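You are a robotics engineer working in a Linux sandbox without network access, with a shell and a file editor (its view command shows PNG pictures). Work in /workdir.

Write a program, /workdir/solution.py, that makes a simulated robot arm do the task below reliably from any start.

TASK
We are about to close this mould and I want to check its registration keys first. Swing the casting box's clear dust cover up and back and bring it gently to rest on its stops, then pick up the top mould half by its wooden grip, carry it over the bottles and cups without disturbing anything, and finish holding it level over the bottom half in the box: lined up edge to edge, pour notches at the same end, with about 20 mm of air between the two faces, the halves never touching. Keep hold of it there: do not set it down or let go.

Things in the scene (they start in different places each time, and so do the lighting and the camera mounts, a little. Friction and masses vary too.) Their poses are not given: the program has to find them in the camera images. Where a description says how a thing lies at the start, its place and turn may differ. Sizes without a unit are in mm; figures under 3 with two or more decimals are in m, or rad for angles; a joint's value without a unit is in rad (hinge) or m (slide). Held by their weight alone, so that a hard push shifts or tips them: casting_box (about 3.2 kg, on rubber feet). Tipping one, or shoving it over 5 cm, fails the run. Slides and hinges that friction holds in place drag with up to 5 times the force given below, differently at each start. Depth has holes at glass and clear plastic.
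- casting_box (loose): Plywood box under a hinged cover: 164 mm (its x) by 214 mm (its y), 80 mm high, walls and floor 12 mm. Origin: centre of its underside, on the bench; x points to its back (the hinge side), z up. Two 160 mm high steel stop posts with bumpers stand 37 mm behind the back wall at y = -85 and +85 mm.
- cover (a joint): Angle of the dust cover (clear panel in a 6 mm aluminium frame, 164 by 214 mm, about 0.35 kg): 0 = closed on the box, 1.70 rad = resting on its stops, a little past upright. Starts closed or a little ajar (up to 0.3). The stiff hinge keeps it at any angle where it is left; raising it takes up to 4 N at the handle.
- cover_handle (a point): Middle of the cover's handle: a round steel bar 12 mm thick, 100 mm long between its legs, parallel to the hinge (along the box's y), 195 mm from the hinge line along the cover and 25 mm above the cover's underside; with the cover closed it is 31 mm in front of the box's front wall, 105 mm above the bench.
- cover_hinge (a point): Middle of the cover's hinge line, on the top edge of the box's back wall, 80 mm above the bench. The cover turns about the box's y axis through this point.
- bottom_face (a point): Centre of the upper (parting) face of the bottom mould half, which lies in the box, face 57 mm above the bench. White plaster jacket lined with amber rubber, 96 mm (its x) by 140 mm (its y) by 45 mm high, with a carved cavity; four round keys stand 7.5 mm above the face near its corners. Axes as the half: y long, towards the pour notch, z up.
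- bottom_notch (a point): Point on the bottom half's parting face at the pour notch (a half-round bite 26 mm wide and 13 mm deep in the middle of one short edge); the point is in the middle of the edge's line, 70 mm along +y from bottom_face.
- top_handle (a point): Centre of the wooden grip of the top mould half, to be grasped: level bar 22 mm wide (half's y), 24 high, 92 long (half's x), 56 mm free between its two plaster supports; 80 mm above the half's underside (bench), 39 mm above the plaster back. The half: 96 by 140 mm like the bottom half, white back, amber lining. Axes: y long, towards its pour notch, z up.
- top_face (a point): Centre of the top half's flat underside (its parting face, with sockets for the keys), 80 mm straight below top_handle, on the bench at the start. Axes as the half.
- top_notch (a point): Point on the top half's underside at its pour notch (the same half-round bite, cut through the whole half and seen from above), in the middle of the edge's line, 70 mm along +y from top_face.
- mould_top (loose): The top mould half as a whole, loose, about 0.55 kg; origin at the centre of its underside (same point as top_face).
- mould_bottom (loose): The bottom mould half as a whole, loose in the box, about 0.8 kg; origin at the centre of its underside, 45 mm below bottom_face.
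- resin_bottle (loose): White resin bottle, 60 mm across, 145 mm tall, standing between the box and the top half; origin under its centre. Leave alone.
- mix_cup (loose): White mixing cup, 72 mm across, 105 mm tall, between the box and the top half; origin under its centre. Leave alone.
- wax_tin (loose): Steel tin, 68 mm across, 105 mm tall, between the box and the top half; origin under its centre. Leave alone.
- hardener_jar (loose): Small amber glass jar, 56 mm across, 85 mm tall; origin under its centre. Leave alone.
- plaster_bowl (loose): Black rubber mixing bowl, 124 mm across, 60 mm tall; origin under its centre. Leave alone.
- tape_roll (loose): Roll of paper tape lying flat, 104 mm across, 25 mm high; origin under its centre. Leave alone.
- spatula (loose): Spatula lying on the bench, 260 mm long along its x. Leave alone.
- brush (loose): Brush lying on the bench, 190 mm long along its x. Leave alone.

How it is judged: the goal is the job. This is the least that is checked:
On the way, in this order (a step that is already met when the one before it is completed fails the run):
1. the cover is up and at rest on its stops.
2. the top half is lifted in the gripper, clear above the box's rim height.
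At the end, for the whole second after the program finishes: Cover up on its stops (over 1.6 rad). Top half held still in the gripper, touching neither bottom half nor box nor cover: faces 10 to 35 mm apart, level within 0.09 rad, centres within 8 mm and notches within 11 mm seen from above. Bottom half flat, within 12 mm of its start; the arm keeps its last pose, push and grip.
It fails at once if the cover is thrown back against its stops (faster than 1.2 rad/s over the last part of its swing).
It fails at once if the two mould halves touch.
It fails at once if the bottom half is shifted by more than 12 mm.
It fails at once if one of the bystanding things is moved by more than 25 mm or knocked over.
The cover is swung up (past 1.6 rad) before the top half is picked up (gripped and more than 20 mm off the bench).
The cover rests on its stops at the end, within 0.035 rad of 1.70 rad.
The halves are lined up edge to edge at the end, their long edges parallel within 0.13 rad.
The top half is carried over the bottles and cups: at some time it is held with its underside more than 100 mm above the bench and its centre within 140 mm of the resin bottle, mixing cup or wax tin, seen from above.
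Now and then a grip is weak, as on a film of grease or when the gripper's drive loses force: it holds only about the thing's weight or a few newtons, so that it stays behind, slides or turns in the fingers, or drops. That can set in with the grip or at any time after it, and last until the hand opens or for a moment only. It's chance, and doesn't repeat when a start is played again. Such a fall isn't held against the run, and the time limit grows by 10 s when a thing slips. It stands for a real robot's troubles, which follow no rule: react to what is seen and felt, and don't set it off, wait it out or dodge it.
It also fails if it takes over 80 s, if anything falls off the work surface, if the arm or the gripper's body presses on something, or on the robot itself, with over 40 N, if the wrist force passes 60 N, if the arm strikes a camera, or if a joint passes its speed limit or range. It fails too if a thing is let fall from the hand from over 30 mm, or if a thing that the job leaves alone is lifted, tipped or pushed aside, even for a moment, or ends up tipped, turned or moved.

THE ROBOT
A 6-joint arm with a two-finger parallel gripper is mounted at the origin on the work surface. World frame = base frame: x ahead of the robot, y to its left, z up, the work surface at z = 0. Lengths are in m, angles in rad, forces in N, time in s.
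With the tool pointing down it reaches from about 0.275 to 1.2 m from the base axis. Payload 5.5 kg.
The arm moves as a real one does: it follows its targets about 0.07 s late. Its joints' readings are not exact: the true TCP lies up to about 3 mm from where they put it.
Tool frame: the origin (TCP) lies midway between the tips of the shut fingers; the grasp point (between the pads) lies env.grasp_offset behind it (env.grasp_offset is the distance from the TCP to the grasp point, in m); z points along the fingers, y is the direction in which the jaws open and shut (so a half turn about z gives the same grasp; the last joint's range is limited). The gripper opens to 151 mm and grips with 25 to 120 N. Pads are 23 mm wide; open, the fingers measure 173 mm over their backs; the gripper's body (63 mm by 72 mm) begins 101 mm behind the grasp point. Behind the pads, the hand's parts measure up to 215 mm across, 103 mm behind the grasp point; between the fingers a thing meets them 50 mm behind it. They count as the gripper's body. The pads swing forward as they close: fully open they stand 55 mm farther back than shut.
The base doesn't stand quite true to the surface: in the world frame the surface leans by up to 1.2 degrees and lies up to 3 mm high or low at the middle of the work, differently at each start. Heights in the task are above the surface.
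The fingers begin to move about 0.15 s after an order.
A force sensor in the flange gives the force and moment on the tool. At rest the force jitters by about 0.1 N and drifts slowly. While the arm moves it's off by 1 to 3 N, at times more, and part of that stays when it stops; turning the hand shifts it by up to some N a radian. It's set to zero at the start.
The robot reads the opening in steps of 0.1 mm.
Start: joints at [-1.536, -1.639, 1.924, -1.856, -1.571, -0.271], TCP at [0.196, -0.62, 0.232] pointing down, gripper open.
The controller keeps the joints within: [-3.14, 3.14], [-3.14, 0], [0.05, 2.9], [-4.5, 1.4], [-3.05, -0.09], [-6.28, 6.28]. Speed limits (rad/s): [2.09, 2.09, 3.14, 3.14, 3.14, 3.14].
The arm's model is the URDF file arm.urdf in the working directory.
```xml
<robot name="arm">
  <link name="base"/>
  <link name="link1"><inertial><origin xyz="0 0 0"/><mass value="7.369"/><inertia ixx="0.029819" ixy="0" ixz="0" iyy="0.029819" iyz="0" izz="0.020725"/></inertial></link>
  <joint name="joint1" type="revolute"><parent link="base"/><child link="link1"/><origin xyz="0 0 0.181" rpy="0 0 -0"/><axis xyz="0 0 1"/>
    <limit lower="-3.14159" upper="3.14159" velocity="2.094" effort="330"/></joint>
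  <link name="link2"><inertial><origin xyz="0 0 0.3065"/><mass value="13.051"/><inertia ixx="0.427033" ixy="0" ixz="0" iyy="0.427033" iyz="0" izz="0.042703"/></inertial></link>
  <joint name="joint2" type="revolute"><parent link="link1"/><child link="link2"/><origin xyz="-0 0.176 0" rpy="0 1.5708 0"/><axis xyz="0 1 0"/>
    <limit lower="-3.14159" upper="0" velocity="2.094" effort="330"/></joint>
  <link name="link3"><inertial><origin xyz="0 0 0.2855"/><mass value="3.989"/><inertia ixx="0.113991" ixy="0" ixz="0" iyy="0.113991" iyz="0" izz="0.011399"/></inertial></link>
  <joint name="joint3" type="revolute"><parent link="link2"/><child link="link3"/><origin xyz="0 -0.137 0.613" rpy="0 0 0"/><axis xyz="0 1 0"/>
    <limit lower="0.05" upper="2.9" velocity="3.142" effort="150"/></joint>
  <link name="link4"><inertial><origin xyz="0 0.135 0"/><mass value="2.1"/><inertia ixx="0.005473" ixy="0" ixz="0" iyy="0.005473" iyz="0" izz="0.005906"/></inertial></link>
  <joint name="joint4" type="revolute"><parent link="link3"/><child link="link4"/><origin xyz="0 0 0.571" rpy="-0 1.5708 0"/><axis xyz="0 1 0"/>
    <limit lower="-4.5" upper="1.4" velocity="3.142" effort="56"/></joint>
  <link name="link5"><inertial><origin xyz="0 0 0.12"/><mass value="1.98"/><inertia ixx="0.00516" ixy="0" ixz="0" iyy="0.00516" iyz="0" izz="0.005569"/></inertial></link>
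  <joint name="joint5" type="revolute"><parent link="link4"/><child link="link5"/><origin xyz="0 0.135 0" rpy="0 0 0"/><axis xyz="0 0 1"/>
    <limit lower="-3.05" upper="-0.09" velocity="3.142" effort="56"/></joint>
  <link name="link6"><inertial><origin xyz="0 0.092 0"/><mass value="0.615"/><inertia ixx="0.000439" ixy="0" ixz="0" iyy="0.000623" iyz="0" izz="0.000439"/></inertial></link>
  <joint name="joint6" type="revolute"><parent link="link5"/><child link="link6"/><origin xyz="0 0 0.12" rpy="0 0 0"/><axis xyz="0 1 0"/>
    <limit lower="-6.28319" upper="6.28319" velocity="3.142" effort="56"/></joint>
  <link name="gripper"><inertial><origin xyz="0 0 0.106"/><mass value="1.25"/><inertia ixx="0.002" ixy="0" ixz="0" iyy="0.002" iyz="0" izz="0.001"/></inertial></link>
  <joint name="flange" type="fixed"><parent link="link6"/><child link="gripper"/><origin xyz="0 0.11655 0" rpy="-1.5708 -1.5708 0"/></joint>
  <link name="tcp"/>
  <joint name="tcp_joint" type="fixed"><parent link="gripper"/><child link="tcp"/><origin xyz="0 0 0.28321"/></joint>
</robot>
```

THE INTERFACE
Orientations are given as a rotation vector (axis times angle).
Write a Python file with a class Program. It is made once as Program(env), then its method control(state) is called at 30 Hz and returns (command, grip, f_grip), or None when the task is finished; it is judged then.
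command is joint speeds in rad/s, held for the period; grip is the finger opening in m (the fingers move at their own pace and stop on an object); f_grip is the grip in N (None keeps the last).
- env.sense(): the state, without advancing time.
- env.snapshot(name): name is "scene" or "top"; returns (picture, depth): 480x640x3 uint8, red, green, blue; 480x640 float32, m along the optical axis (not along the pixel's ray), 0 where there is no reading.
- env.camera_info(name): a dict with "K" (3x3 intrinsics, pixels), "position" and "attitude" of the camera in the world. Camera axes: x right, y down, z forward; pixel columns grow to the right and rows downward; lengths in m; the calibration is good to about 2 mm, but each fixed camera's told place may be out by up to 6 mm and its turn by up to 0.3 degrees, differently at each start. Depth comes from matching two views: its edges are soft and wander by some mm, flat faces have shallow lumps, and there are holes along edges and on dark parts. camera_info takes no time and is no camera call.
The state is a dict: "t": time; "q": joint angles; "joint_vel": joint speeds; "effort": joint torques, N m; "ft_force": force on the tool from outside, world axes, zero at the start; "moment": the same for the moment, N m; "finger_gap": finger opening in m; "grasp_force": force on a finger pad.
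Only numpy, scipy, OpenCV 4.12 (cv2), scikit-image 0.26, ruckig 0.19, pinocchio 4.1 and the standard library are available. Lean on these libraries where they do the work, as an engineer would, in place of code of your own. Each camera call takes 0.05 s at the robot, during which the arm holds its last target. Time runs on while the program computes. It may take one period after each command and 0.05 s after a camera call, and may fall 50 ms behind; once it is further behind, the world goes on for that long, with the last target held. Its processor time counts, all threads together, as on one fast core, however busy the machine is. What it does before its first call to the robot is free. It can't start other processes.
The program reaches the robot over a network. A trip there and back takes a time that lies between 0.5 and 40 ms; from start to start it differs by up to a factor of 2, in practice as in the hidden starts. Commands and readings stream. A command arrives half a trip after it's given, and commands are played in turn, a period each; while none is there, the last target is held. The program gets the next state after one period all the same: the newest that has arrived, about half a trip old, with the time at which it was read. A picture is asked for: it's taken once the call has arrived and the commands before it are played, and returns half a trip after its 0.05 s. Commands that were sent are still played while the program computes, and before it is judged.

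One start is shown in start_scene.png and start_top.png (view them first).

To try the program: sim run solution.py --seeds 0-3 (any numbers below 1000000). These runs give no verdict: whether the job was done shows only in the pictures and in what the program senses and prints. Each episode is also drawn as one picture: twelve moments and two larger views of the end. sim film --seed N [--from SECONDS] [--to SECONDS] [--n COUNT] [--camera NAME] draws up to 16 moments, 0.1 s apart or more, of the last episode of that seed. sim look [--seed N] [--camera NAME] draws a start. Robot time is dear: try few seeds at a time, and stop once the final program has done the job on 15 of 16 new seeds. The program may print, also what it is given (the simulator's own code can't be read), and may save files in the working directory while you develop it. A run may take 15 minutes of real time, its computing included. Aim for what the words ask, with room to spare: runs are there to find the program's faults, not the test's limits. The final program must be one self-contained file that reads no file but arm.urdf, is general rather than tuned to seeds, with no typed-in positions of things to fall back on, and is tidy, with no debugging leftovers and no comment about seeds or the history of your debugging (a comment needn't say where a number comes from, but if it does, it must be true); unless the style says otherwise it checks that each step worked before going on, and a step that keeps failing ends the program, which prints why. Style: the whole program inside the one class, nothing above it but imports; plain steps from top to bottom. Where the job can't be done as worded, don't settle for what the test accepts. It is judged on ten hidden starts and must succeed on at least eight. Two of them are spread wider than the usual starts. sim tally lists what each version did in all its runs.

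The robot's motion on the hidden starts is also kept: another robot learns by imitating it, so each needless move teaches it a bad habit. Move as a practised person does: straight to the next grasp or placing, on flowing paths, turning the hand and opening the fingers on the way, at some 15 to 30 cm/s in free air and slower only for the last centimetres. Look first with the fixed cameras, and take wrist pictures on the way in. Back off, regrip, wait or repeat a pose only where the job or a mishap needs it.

View /workdir/start_scene.png

View /workdir/start_top.png

```bash
cd /workdir; ls -la; sim --help; sim run --help; sim look --help; sim film --help; nproc; which python python3; python3 -c "import cv2,pinocchio,ruckig,matplotlib; print('ok')"
```

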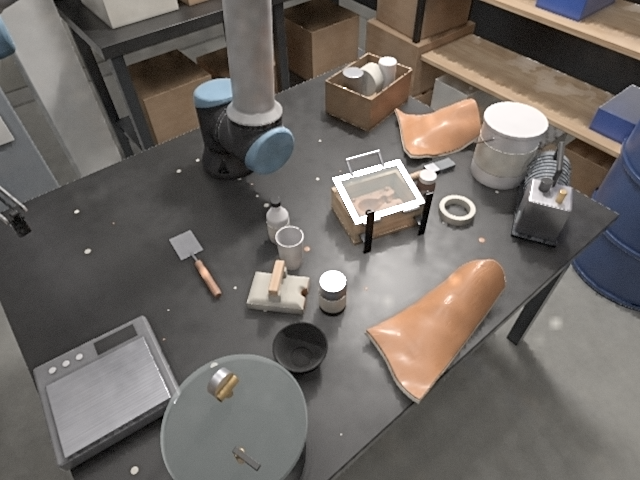

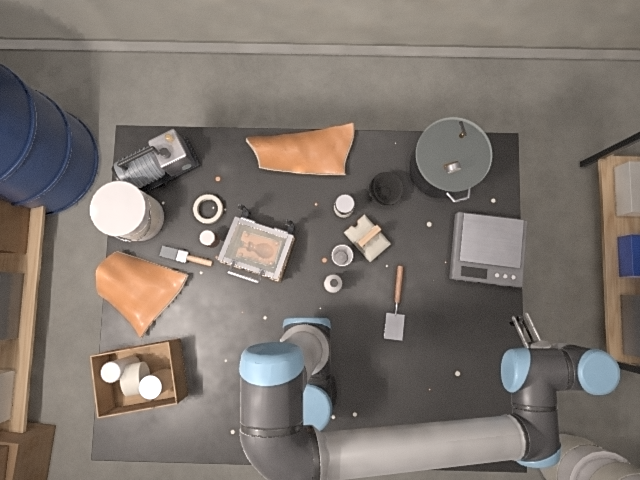

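```text
total 844
drwxr-xr-x  3 agent agent   4096 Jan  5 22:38 .
drwxr-xr-x 23 root  root    4096 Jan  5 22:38 ..
-rw-r--r--  1 agent agent   2863 Jan  1  1970 arm.urdf
drwxr-xr-x  2 agent agent   4096 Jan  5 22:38 pics
-rw-r--r--  1 agent agent 430750 Jan  1  1970 start_scene.png
-rw-r--r--  1 agent agent 412412 Jan  1  1970 start_top.png
usage: sim [-h] {run,look,film,tally} ...

positional arguments:
  {run,look,film,tally}

options:
  -h, --help            show this help message and exit
usage: sim run [-h] [--seeds SEEDS] [--film] program

positional arguments:
  program

options:
  -h, --help     show this help message and exit
  --seeds SEEDS
  --film
usage: sim look [-h] [--seed SEED] [--camera CAMERA]

options:
  -h, --help       show this help message and exit
  --seed SEED
  --camera CAMERA
usage: sim film [-h] [--seed SEED] [--from START] [--to STOP] [--n N]
                [--camera CAMERA]

options:
  -h, --help       show this help message and exit
  --seed SEED
  --from START
  --to STOP
  --n N
  --camera CAMERA
4
/bin/python
/bin/python3
Traceback (most recent call last):
  File "<string>", line 1, in <module>
    import cv2,pinocchio,ruckig,matplotlib; print('ok')
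    ^^^^^^^^^^^^^^^^^^^^^^^^^^^^^^^^^^^^^^
ModuleNotFoundError: No module named 'matplotlib'
```

```bash
cd /workdir; mkdir -p data; cat > cap.py <<'E'
import numpy as np, pickle, time, os
class Program:
    def __init__(s, env):
        s.env=env
    def control(s, st):
        e=s.env
        d={'st':st,'go':e.grasp_offset}
        for n in ('top','scene'):
            d[n]=[e.snapshot(n) for _ in range(3)]
            d[n+'_i']=e.camera_info(n)
        k='%.6f'%d['top_i']['position'][0]
        pickle.dump(d,open('data/c_%s.pkl'%k,'wb'))
        print('KEY',k, st, d['go'], d['top_i'], d['scene_i'])
        return None
E
time sim run cap.py --seeds 0-3; ls data pics
```

```text
seed 0: ran (1.6 s)
  peaks (forces smoothed over 0.04 s; joint_speed as a share of its limit): {'wrist_N': 0.03, 'joint_speed': 0.0}
  printed:
    KEY 0.334048 {'t': 0.0, 'q': array([-1.53600139, -1.63870059,  1.92420285, -1.85629965, -1.57079903,
           -0.2710039 ]), 'joint_vel': array([ 9.42634391e-04, -9.02123787e-04, -3.15071998e-03, -5.77407746e-04,
           -2.88968692e-03, -2.83655972e-05]), 'effort': array([-3.31598055e-01, -3.98171458e+01, -4.73295961e+01, -4.60243149e+00,
            7.36711071e-04,  1.57054642e-02]), 'ft_force': array([0., 0., 0.]), 'moment': array([-4.15993141e-05, -5.85315640e-04,  3.54063518e-04]), 'grasp_force': 0.0, 'finger_gap': 0.15079199999999998} 0.018 {'K': array([[470.5855745 ,   0.        , 315.5179032 ],
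           [  0.        , 470.5855745 , 238.43917047],
           [  0.        ,   0.        ,   1.        ]]), 'position': array([ 0.33404846, -0.04587626,  1.6950164 ]), 'attitude': array([-2.14244491,  2.15962681, -0.12663712])} {'K': array([[455.94683734,   0.        , 325.83362163],
           [  0.        , 455.94683734, 238.09733771],
           [  0.        ,   0.        ,   1.        ]]), 'position': array([ 1.13164466, -0.53771225,  0.97596671]), 'attitude': array([-2.19954406, -1.03218526,  0.39270781])}
seed 1: ran (1.6 s)
  peaks (forces smoothed over 0.04 s; joint_speed as a share of its limit): {'wrist_N': 0.04, 'joint_speed': 0.0}
  printed:
    KEY 0.344370 {'t': 0.0, 'q': array([-1.5359997 , -1.63869893,  1.92420027, -1.85630124, -1.57079862,
           -0.2709991 ]), 'joint_vel': array([-0.00108503,  0.00060772, -0.00258532,  0.00018931,  0.00237426,
            0.001976  ]), 'effort': array([ 7.53728499e-01, -4.08349071e+01, -4.71203976e+01, -4.55962893e+00,
            9.60237567e-02,  3.67500181e-02]), 'ft_force': array([0., 0., 0.]), 'moment': array([0.00678414, 0.0045225 , 0.00255634]), 'grasp_force': 0.0, 'finger_gap': 0.15079199999999998} 0.018 {'K': array([[470.5855745 ,   0.        , 315.5179032 ],
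           [  0.        , 470.5855745 , 238.43917047],
           [  0.        ,   0.        ,   1.        ]]), 'position': array([ 0.34436997, -0.01455391,  1.71668116]), 'attitude': array([-2.13790951,  2.18170606, -0.12481109])} {'K': array([[455.94683734,   0.        , 325.83362163],
           [  0.        , 455.94683734, 238.09733771],
           [  0.        ,   0.        ,   1.        ]]), 'position': array([ 1.14958507, -0.54720428,  0.93112607]), 'attitude': array([-2.18251235, -0.98743783,  0.4150581 ])}
seed 2: ran (1.6 s)
  peaks (forces smoothed over 0.04 s; joint_speed as a share of its limit): {'wrist_N': 0.05, 'joint_speed': 0.0}
  printed:
    KEY 0.321337 {'t': 0.0, 'q': array([-1.5359972 , -1.63869888,  1.92420141, -1.85629969, -1.57080044,
           -0.27099762]), 'joint_vel': array([-0.00103595, -0.00128302,  0.00138089,  0.00140885,  0.00014651,
           -0.00169855]), 'effort': array([-5.82062791e-01, -3.96842744e+01, -4.73706945e+01, -4.61116189e+00,
           -7.99072106e-03, -2.83496399e-02]), 'ft_force': array([0., 0., 0.]), 'moment': array([-0.00010414,  0.00098559,  0.00074323]), 'grasp_force': 0.0, 'finger_gap': 0.15079199999999998} 0.018 {'K': array([[470.5855745 ,   0.        , 315.5179032 ],
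           [  0.        , 470.5855745 , 238.43917047],
           [  0.        ,   0.        ,   1.        ]]), 'position': array([ 0.32133698, -0.02332301,  1.71762598]), 'attitude': array([-2.16950476,  2.1374426 , -0.15145635])} {'K': array([[455.94683734,   0.        , 325.83362163],
           [  0.        , 455.94683734, 238.09733771],
           [  0.        ,   0.        ,   1.        ]]), 'position': array([ 1.14721471, -0.53401155,  0.95950924]), 'attitude': array([-2.20490507, -1.0328089 ,  0.40862603])}
seed 3: ran (1.61 s)
  peaks (forces smoothed over 0.04 s; joint_speed as a share of its limit): {'wrist_N': 0.04, 'joint_speed': 0.0}
  printed:
    KEY 0.306330 {'t': 0.0, 'q': array([-1.53599902, -1.6386992 ,  1.92419948, -1.85629974, -1.57079632,
           -0.27099996]), 'joint_vel': array([-0.00066909,  0.00098904,  0.00103952,  0.00090645,  0.00050113,
           -0.00131902]), 'effort': array([-9.76079649e-01, -4.04555677e+01, -4.72366718e+01, -4.53953944e+00,
           -3.97772905e-02, -5.85802445e-03]), 'ft_force': array([0., 0., 0.]), 'moment': array([-0.00534078,  0.00083651,  0.00407141]), 'grasp_force': 0.0, 'finger_gap': 0.15079199999999998} 0.018 {'K': array([[470.5855745 ,   0.        , 315.5179032 ],
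           [  0.        , 470.5855745 , 238.43917047],
           [  0.        ,   0.        ,   1.        ]]), 'position': array([ 0.30633002, -0.02616247,  1.71329804]), 'attitude': array([-2.17412325,  2.12502674, -0.12752793])} {'K': array([[455.94683734,   0.        , 325.83362163],
           [  0.        , 455.94683734, 238.09733771],
           [  0.        ,   0.        ,   1.        ]]), 'position': array([ 1.13058207, -0.54168058,  0.97305706]), 'attitude': array([-2.21205046, -1.04307113,  0.38435388])}
4 run
data:
c_0.306330.pkl
c_0.321337.pkl
c_0.334048.pkl
c_0.344370.pkl

pics:

real	0m6.971s
user	0m0.026s
sys	0m0.011s
```

```bash
cd /workdir; i=0; for k in 0.334048 0.344370 0.321337 0.306330; do mv data/c_$k.pkl data/s$i.pkl; i=$((i+1)); done
sim run cap.py --seeds 4-15 | grep -E "^seed|KEY" | awk '/^seed/{s=$2; sub(":","",s)} /KEY/{print "mv data/c_"$2".pkl data/s"s".pkl"}' | sh; ls data pics
cat > u.py <<'E'
import numpy as np, pickle, cv2
from scipy.spatial.transform import Rotation as Rot
def load(i): return pickle.load(open(f'data/s{i}.pkl','rb'))
def cloud(d,info):
    K=info['K'];R=Rot.from_rotvec(info['attitude']).as_matrix()
    v,u=np.mgrid[:480,:640]
    P=np.stack([(u-K[0,2])/K[0,0]*d,(v-K[1,2])/K[1,1]*d,d],-1)@R.T+info['position']
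    P[d==0]=np.nan
    return P
def hcol(z,lo=-0.02,hi=0.17):
    c=cv2.applyColorMap(np.clip((np.nan_to_num(z)-lo)/(hi-lo)*255,0,255).astype('u1'),cv2.COLORMAP_TURBO)
    c[np.isnan(z)]=0
    return c
E
python -c "
from u import *
ims=[cv2.resize(load(i)['top'][0][0][130:370,150:490,::-1],None,fx=1.4,fy=1.4,interpolation=cv2.INTER_CUBIC) for i in range(16)]
cv2.imwrite('a.png',np.vstack([np.hstack(ims[i*4:i*4+4]) for i in range(4)]))
d=load(0);r=[]
for n,sl in (('top',np.s_[180:320,200:410]),('scene',np.s_[140:320,230:500])):
    im,dp=d[n][0];P=cloud(dp,d[n+'_i'])
    r.append(np.hstack([cv2.resize(x[sl],(945,630),interpolation=cv2.INTER_NEAREST) for x in (im[...,::-1],hcol(P[...,2]))]))
    d2=d[n][1][1];m=(dp>0)&(d2>0);print(np.median(abs(dp-d2)[m]),np.abs(im.astype(int)-d[n][1][0]).mean())
cv2.imwrite('b.png',np.vstack(r))
"
```

View /workdir/a.png

View /workdir/b.png

```text
data:
s0.pkl
s1.pkl
s10.pkl
s11.pkl
s12.pkl
s13.pkl
s14.pkl
s15.pkl
s2.pkl
s3.pkl
s4.pkl
s5.pkl
s6.pkl
s7.pkl
s8.pkl
s9.pkl

pics:
0.0054119825 2.022238498263889
0.0035322905 1.7764995659722222
```

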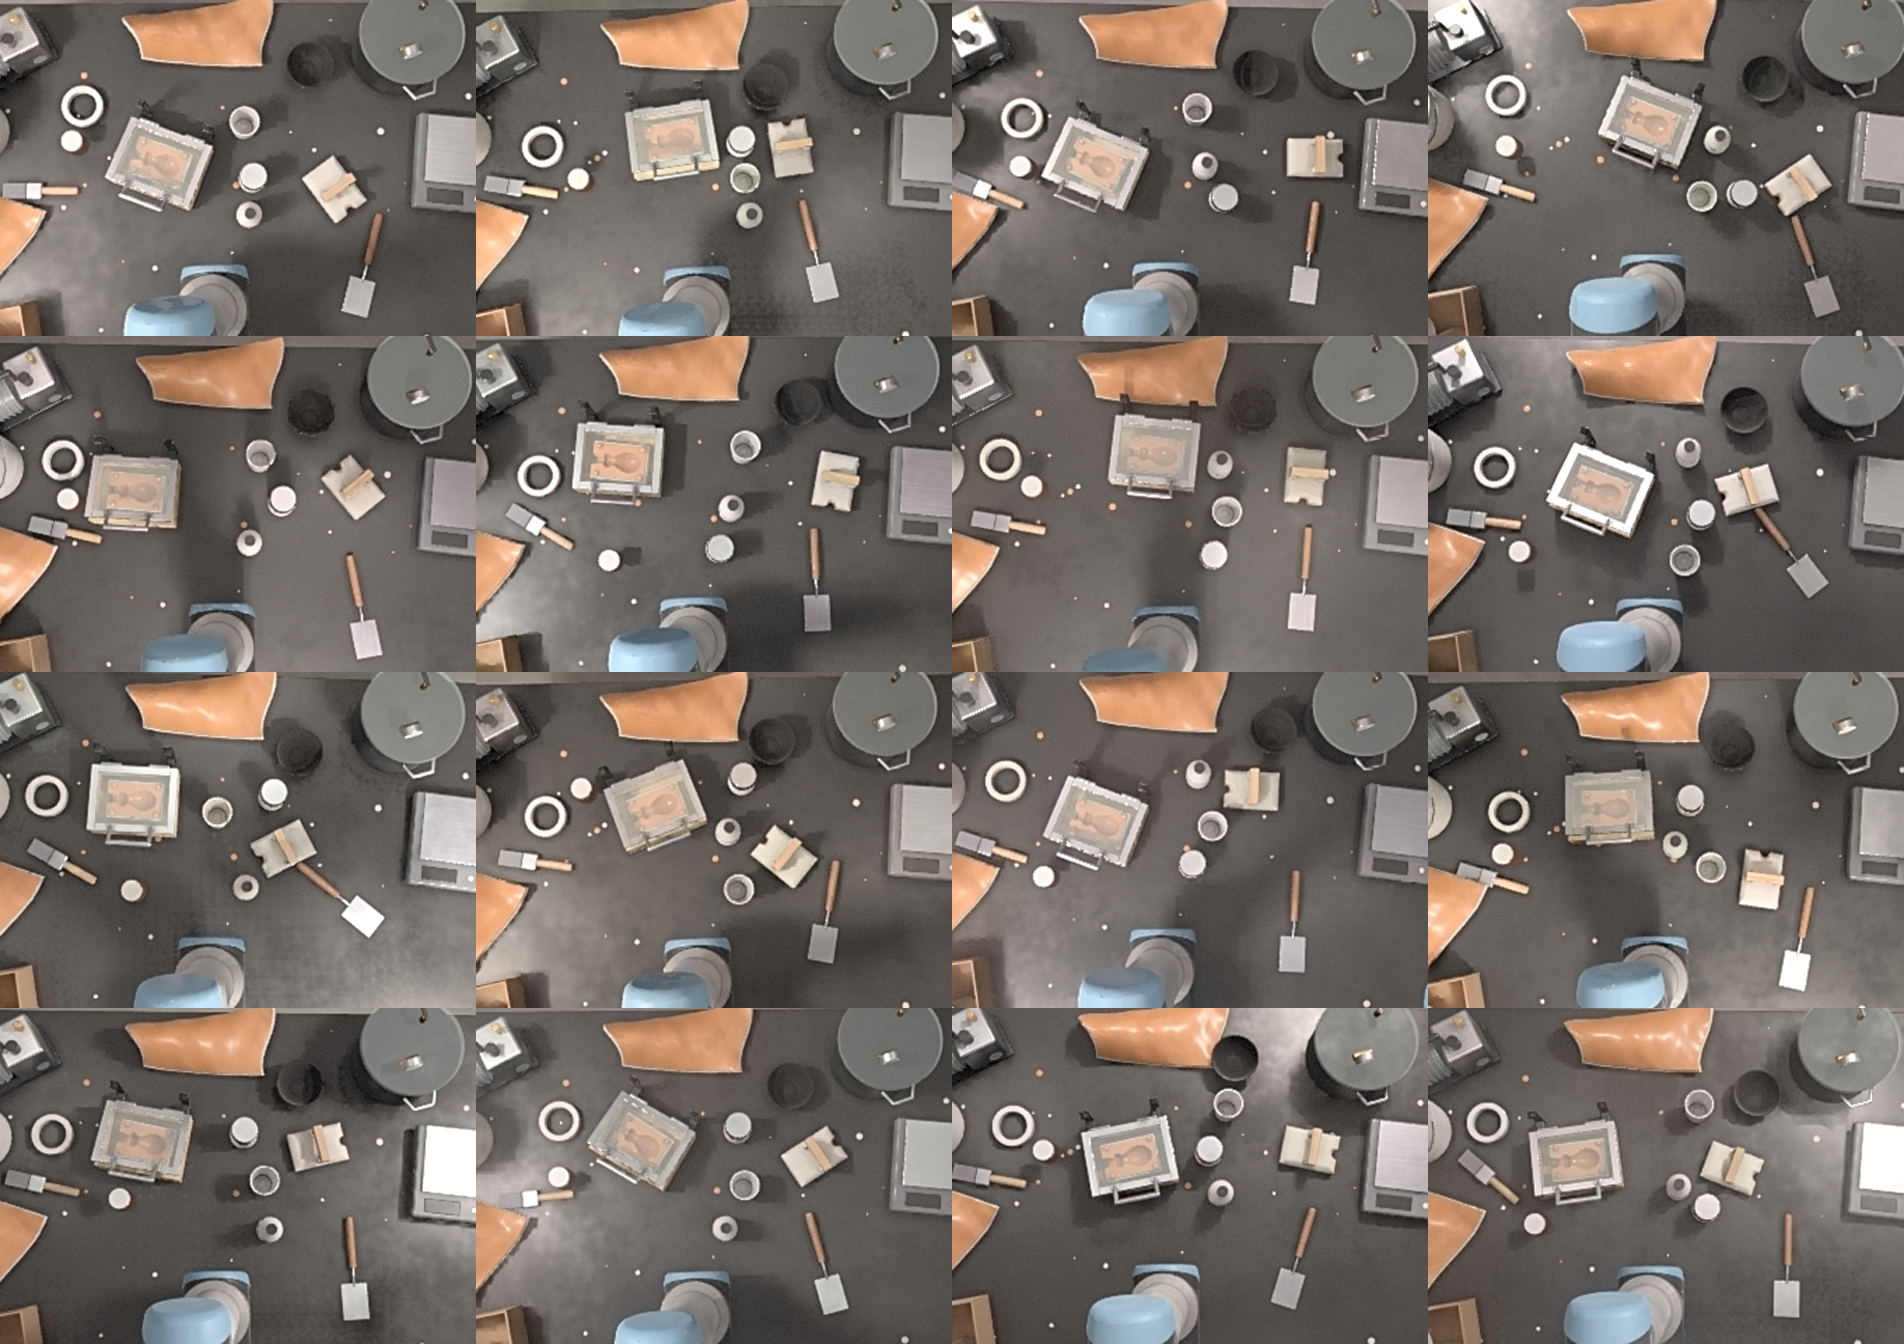

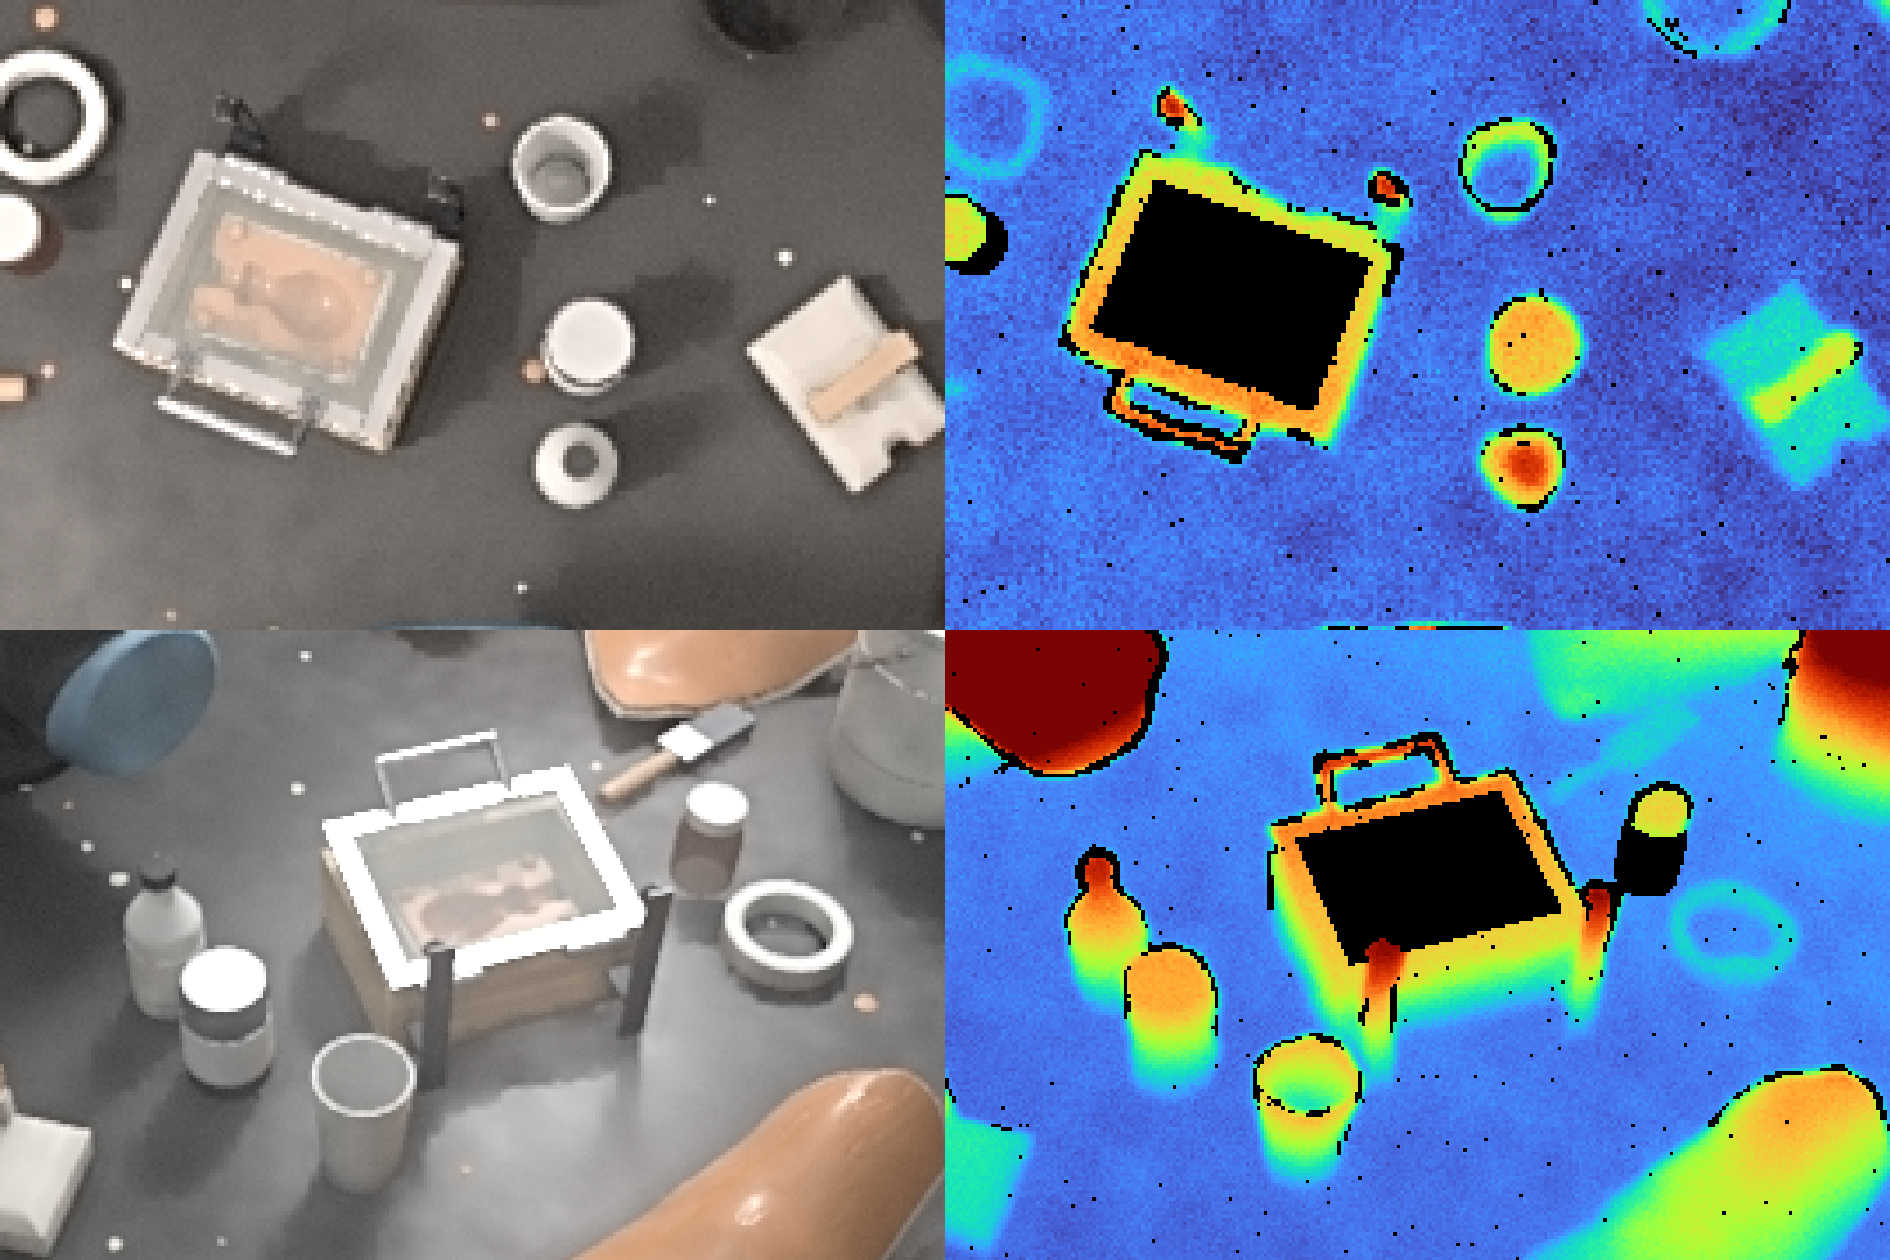

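```bash
cd /workdir; cat > p1.py <<'E'
from u import *
from scipy.optimize import least_squares
np.set_printoptions(precision=1,suppress=True,linewidth=200)
def plane(P):
    Q=P[::2,::2].reshape(-1,3);Q=Q[(abs(Q[:,2])<.03)&(Q[:,0]>.15)&(Q[:,0]<.85)&(abs(Q[:,1])<.55)]
    A=np.c_[Q[:,0]-.5,Q[:,1],np.ones(len(Q))];m=np.ones(len(Q),bool)
    for t in (.015,.01,.01,.01): c=np.linalg.lstsq(A[m],Q[m,2],rcond=None)[0];m=abs(A@c-Q[:,2])<t
    return c
ims=[]
for i in range(16):
    d=load(i);o=[];row=[]
    for n in ('top','scene'):
        D=np.array([x[1] for x in d[n]]);dp=D.sum(0)/np.maximum((D>0).sum(0),1)
        P=cloud(dp,d[n+'_i']);c=plane(P);o.append(c*1000)
        row.append(hcol(P[...,2]-(c[0]*(P[...,0]-.5)+c[1]*P[...,1]+c[2]),-.01,.01))
    print(i,o[0],o[1],o[0]-o[1])
    if i<3: ims.append(np.vstack(row))
cv2.imwrite('a.png',np.hstack(ims))
d=load(0)
for n in ('top','scene'):
    Z=[]
    for k in range(3):
        P=cloud(d[n][k][1],d[n+'_i']);c=plane(P);z=P[...,2]-(c[0]*(P[...,0]-.5)+c[1]*P[...,1]+c[2]);m=(abs(z)<.015).astype(float)
        w=cv2.blur(m,(11,11));Z.append(cv2.blur(np.where(m>0,z,0),(11,11))/np.maximum(w,.01))
    k=w>.95;print(n,Z[0][k].std()*1e3,(Z[0]-Z[1])[k].std()*1e3,z[(m>0)&k].std()*1e3)
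E
python p1.py; sim look --seed 5; sim look --seed 5 --camera nope
```

View /workdir/a.png

```text
0 [-2.2 12.9  3.1] [-4.3 14.9  8. ] [ 2.1 -2.  -4.9]
1 [-16.5   3.1  -1.8] [-15.4   1.6   1.9] [-1.2  1.5 -3.8]
2 [ 6.1 13.5  5.4] [ 4.9 18.8  0.2] [ 1.3 -5.3  5.2]
3 [19.1  2.1 -1.7] [22.2  3.5 -8.4] [-3.1 -1.4  6.7]
4 [-14.2  -4.4   2.6] [-13.  -3.   6.] [-1.3 -1.4 -3.5]
5 [-0.5 17.7 -0.2] [-2.  15.7  4.8] [ 1.4  2.  -5. ]
6 [-12.2  -1.1  11. ] [-10.8   3.4   6.5] [-1.5 -4.6  4.6]
7 [11.7 14.9 -7. ] [ 6.5 17.4  2.1] [ 5.2 -2.5 -9.1]
8 [-6.8 -1.3 -3.6] [-3.  -5.7 -5.2] [-3.8  4.4  1.5]
9 [-11.9  -7.9   5.3] [-11.7  -2.8   4.4] [-0.2 -5.1  0.9]
10 [-13.2  10.7  -8.6] [-9.4  9.1 -0.8] [-3.7  1.6 -7.9]
11 [ 4.5 -7.5 -1.1] [ 6.  -7.4 -5.8] [-1.5 -0.1  4.7]
12 [15.6 -6.8  3.1] [ 18.7 -12.7  -5.1] [-3.   5.9  8.2]
13 [-7.3  5.8  3.1] [-8.2  4.6 -1.2] [0.9 1.2 4.4]
14 [10.4 -8.5  3.7] [11.  -3.1  2.8] [-0.6 -5.3  0.9]
15 [ 0.2 17.4 -1.6] [ 5.9 19.5 -2. ] [-5.7 -2.1  0.3]
top 1.9234291819532925 1.6567772740994997 4.678467931595369
scene 1.4044237318313901 1.0828176807171455 2.5839067103951394
picture: /workdir/pics/look_1.png
refused: cameras: scene, top
```

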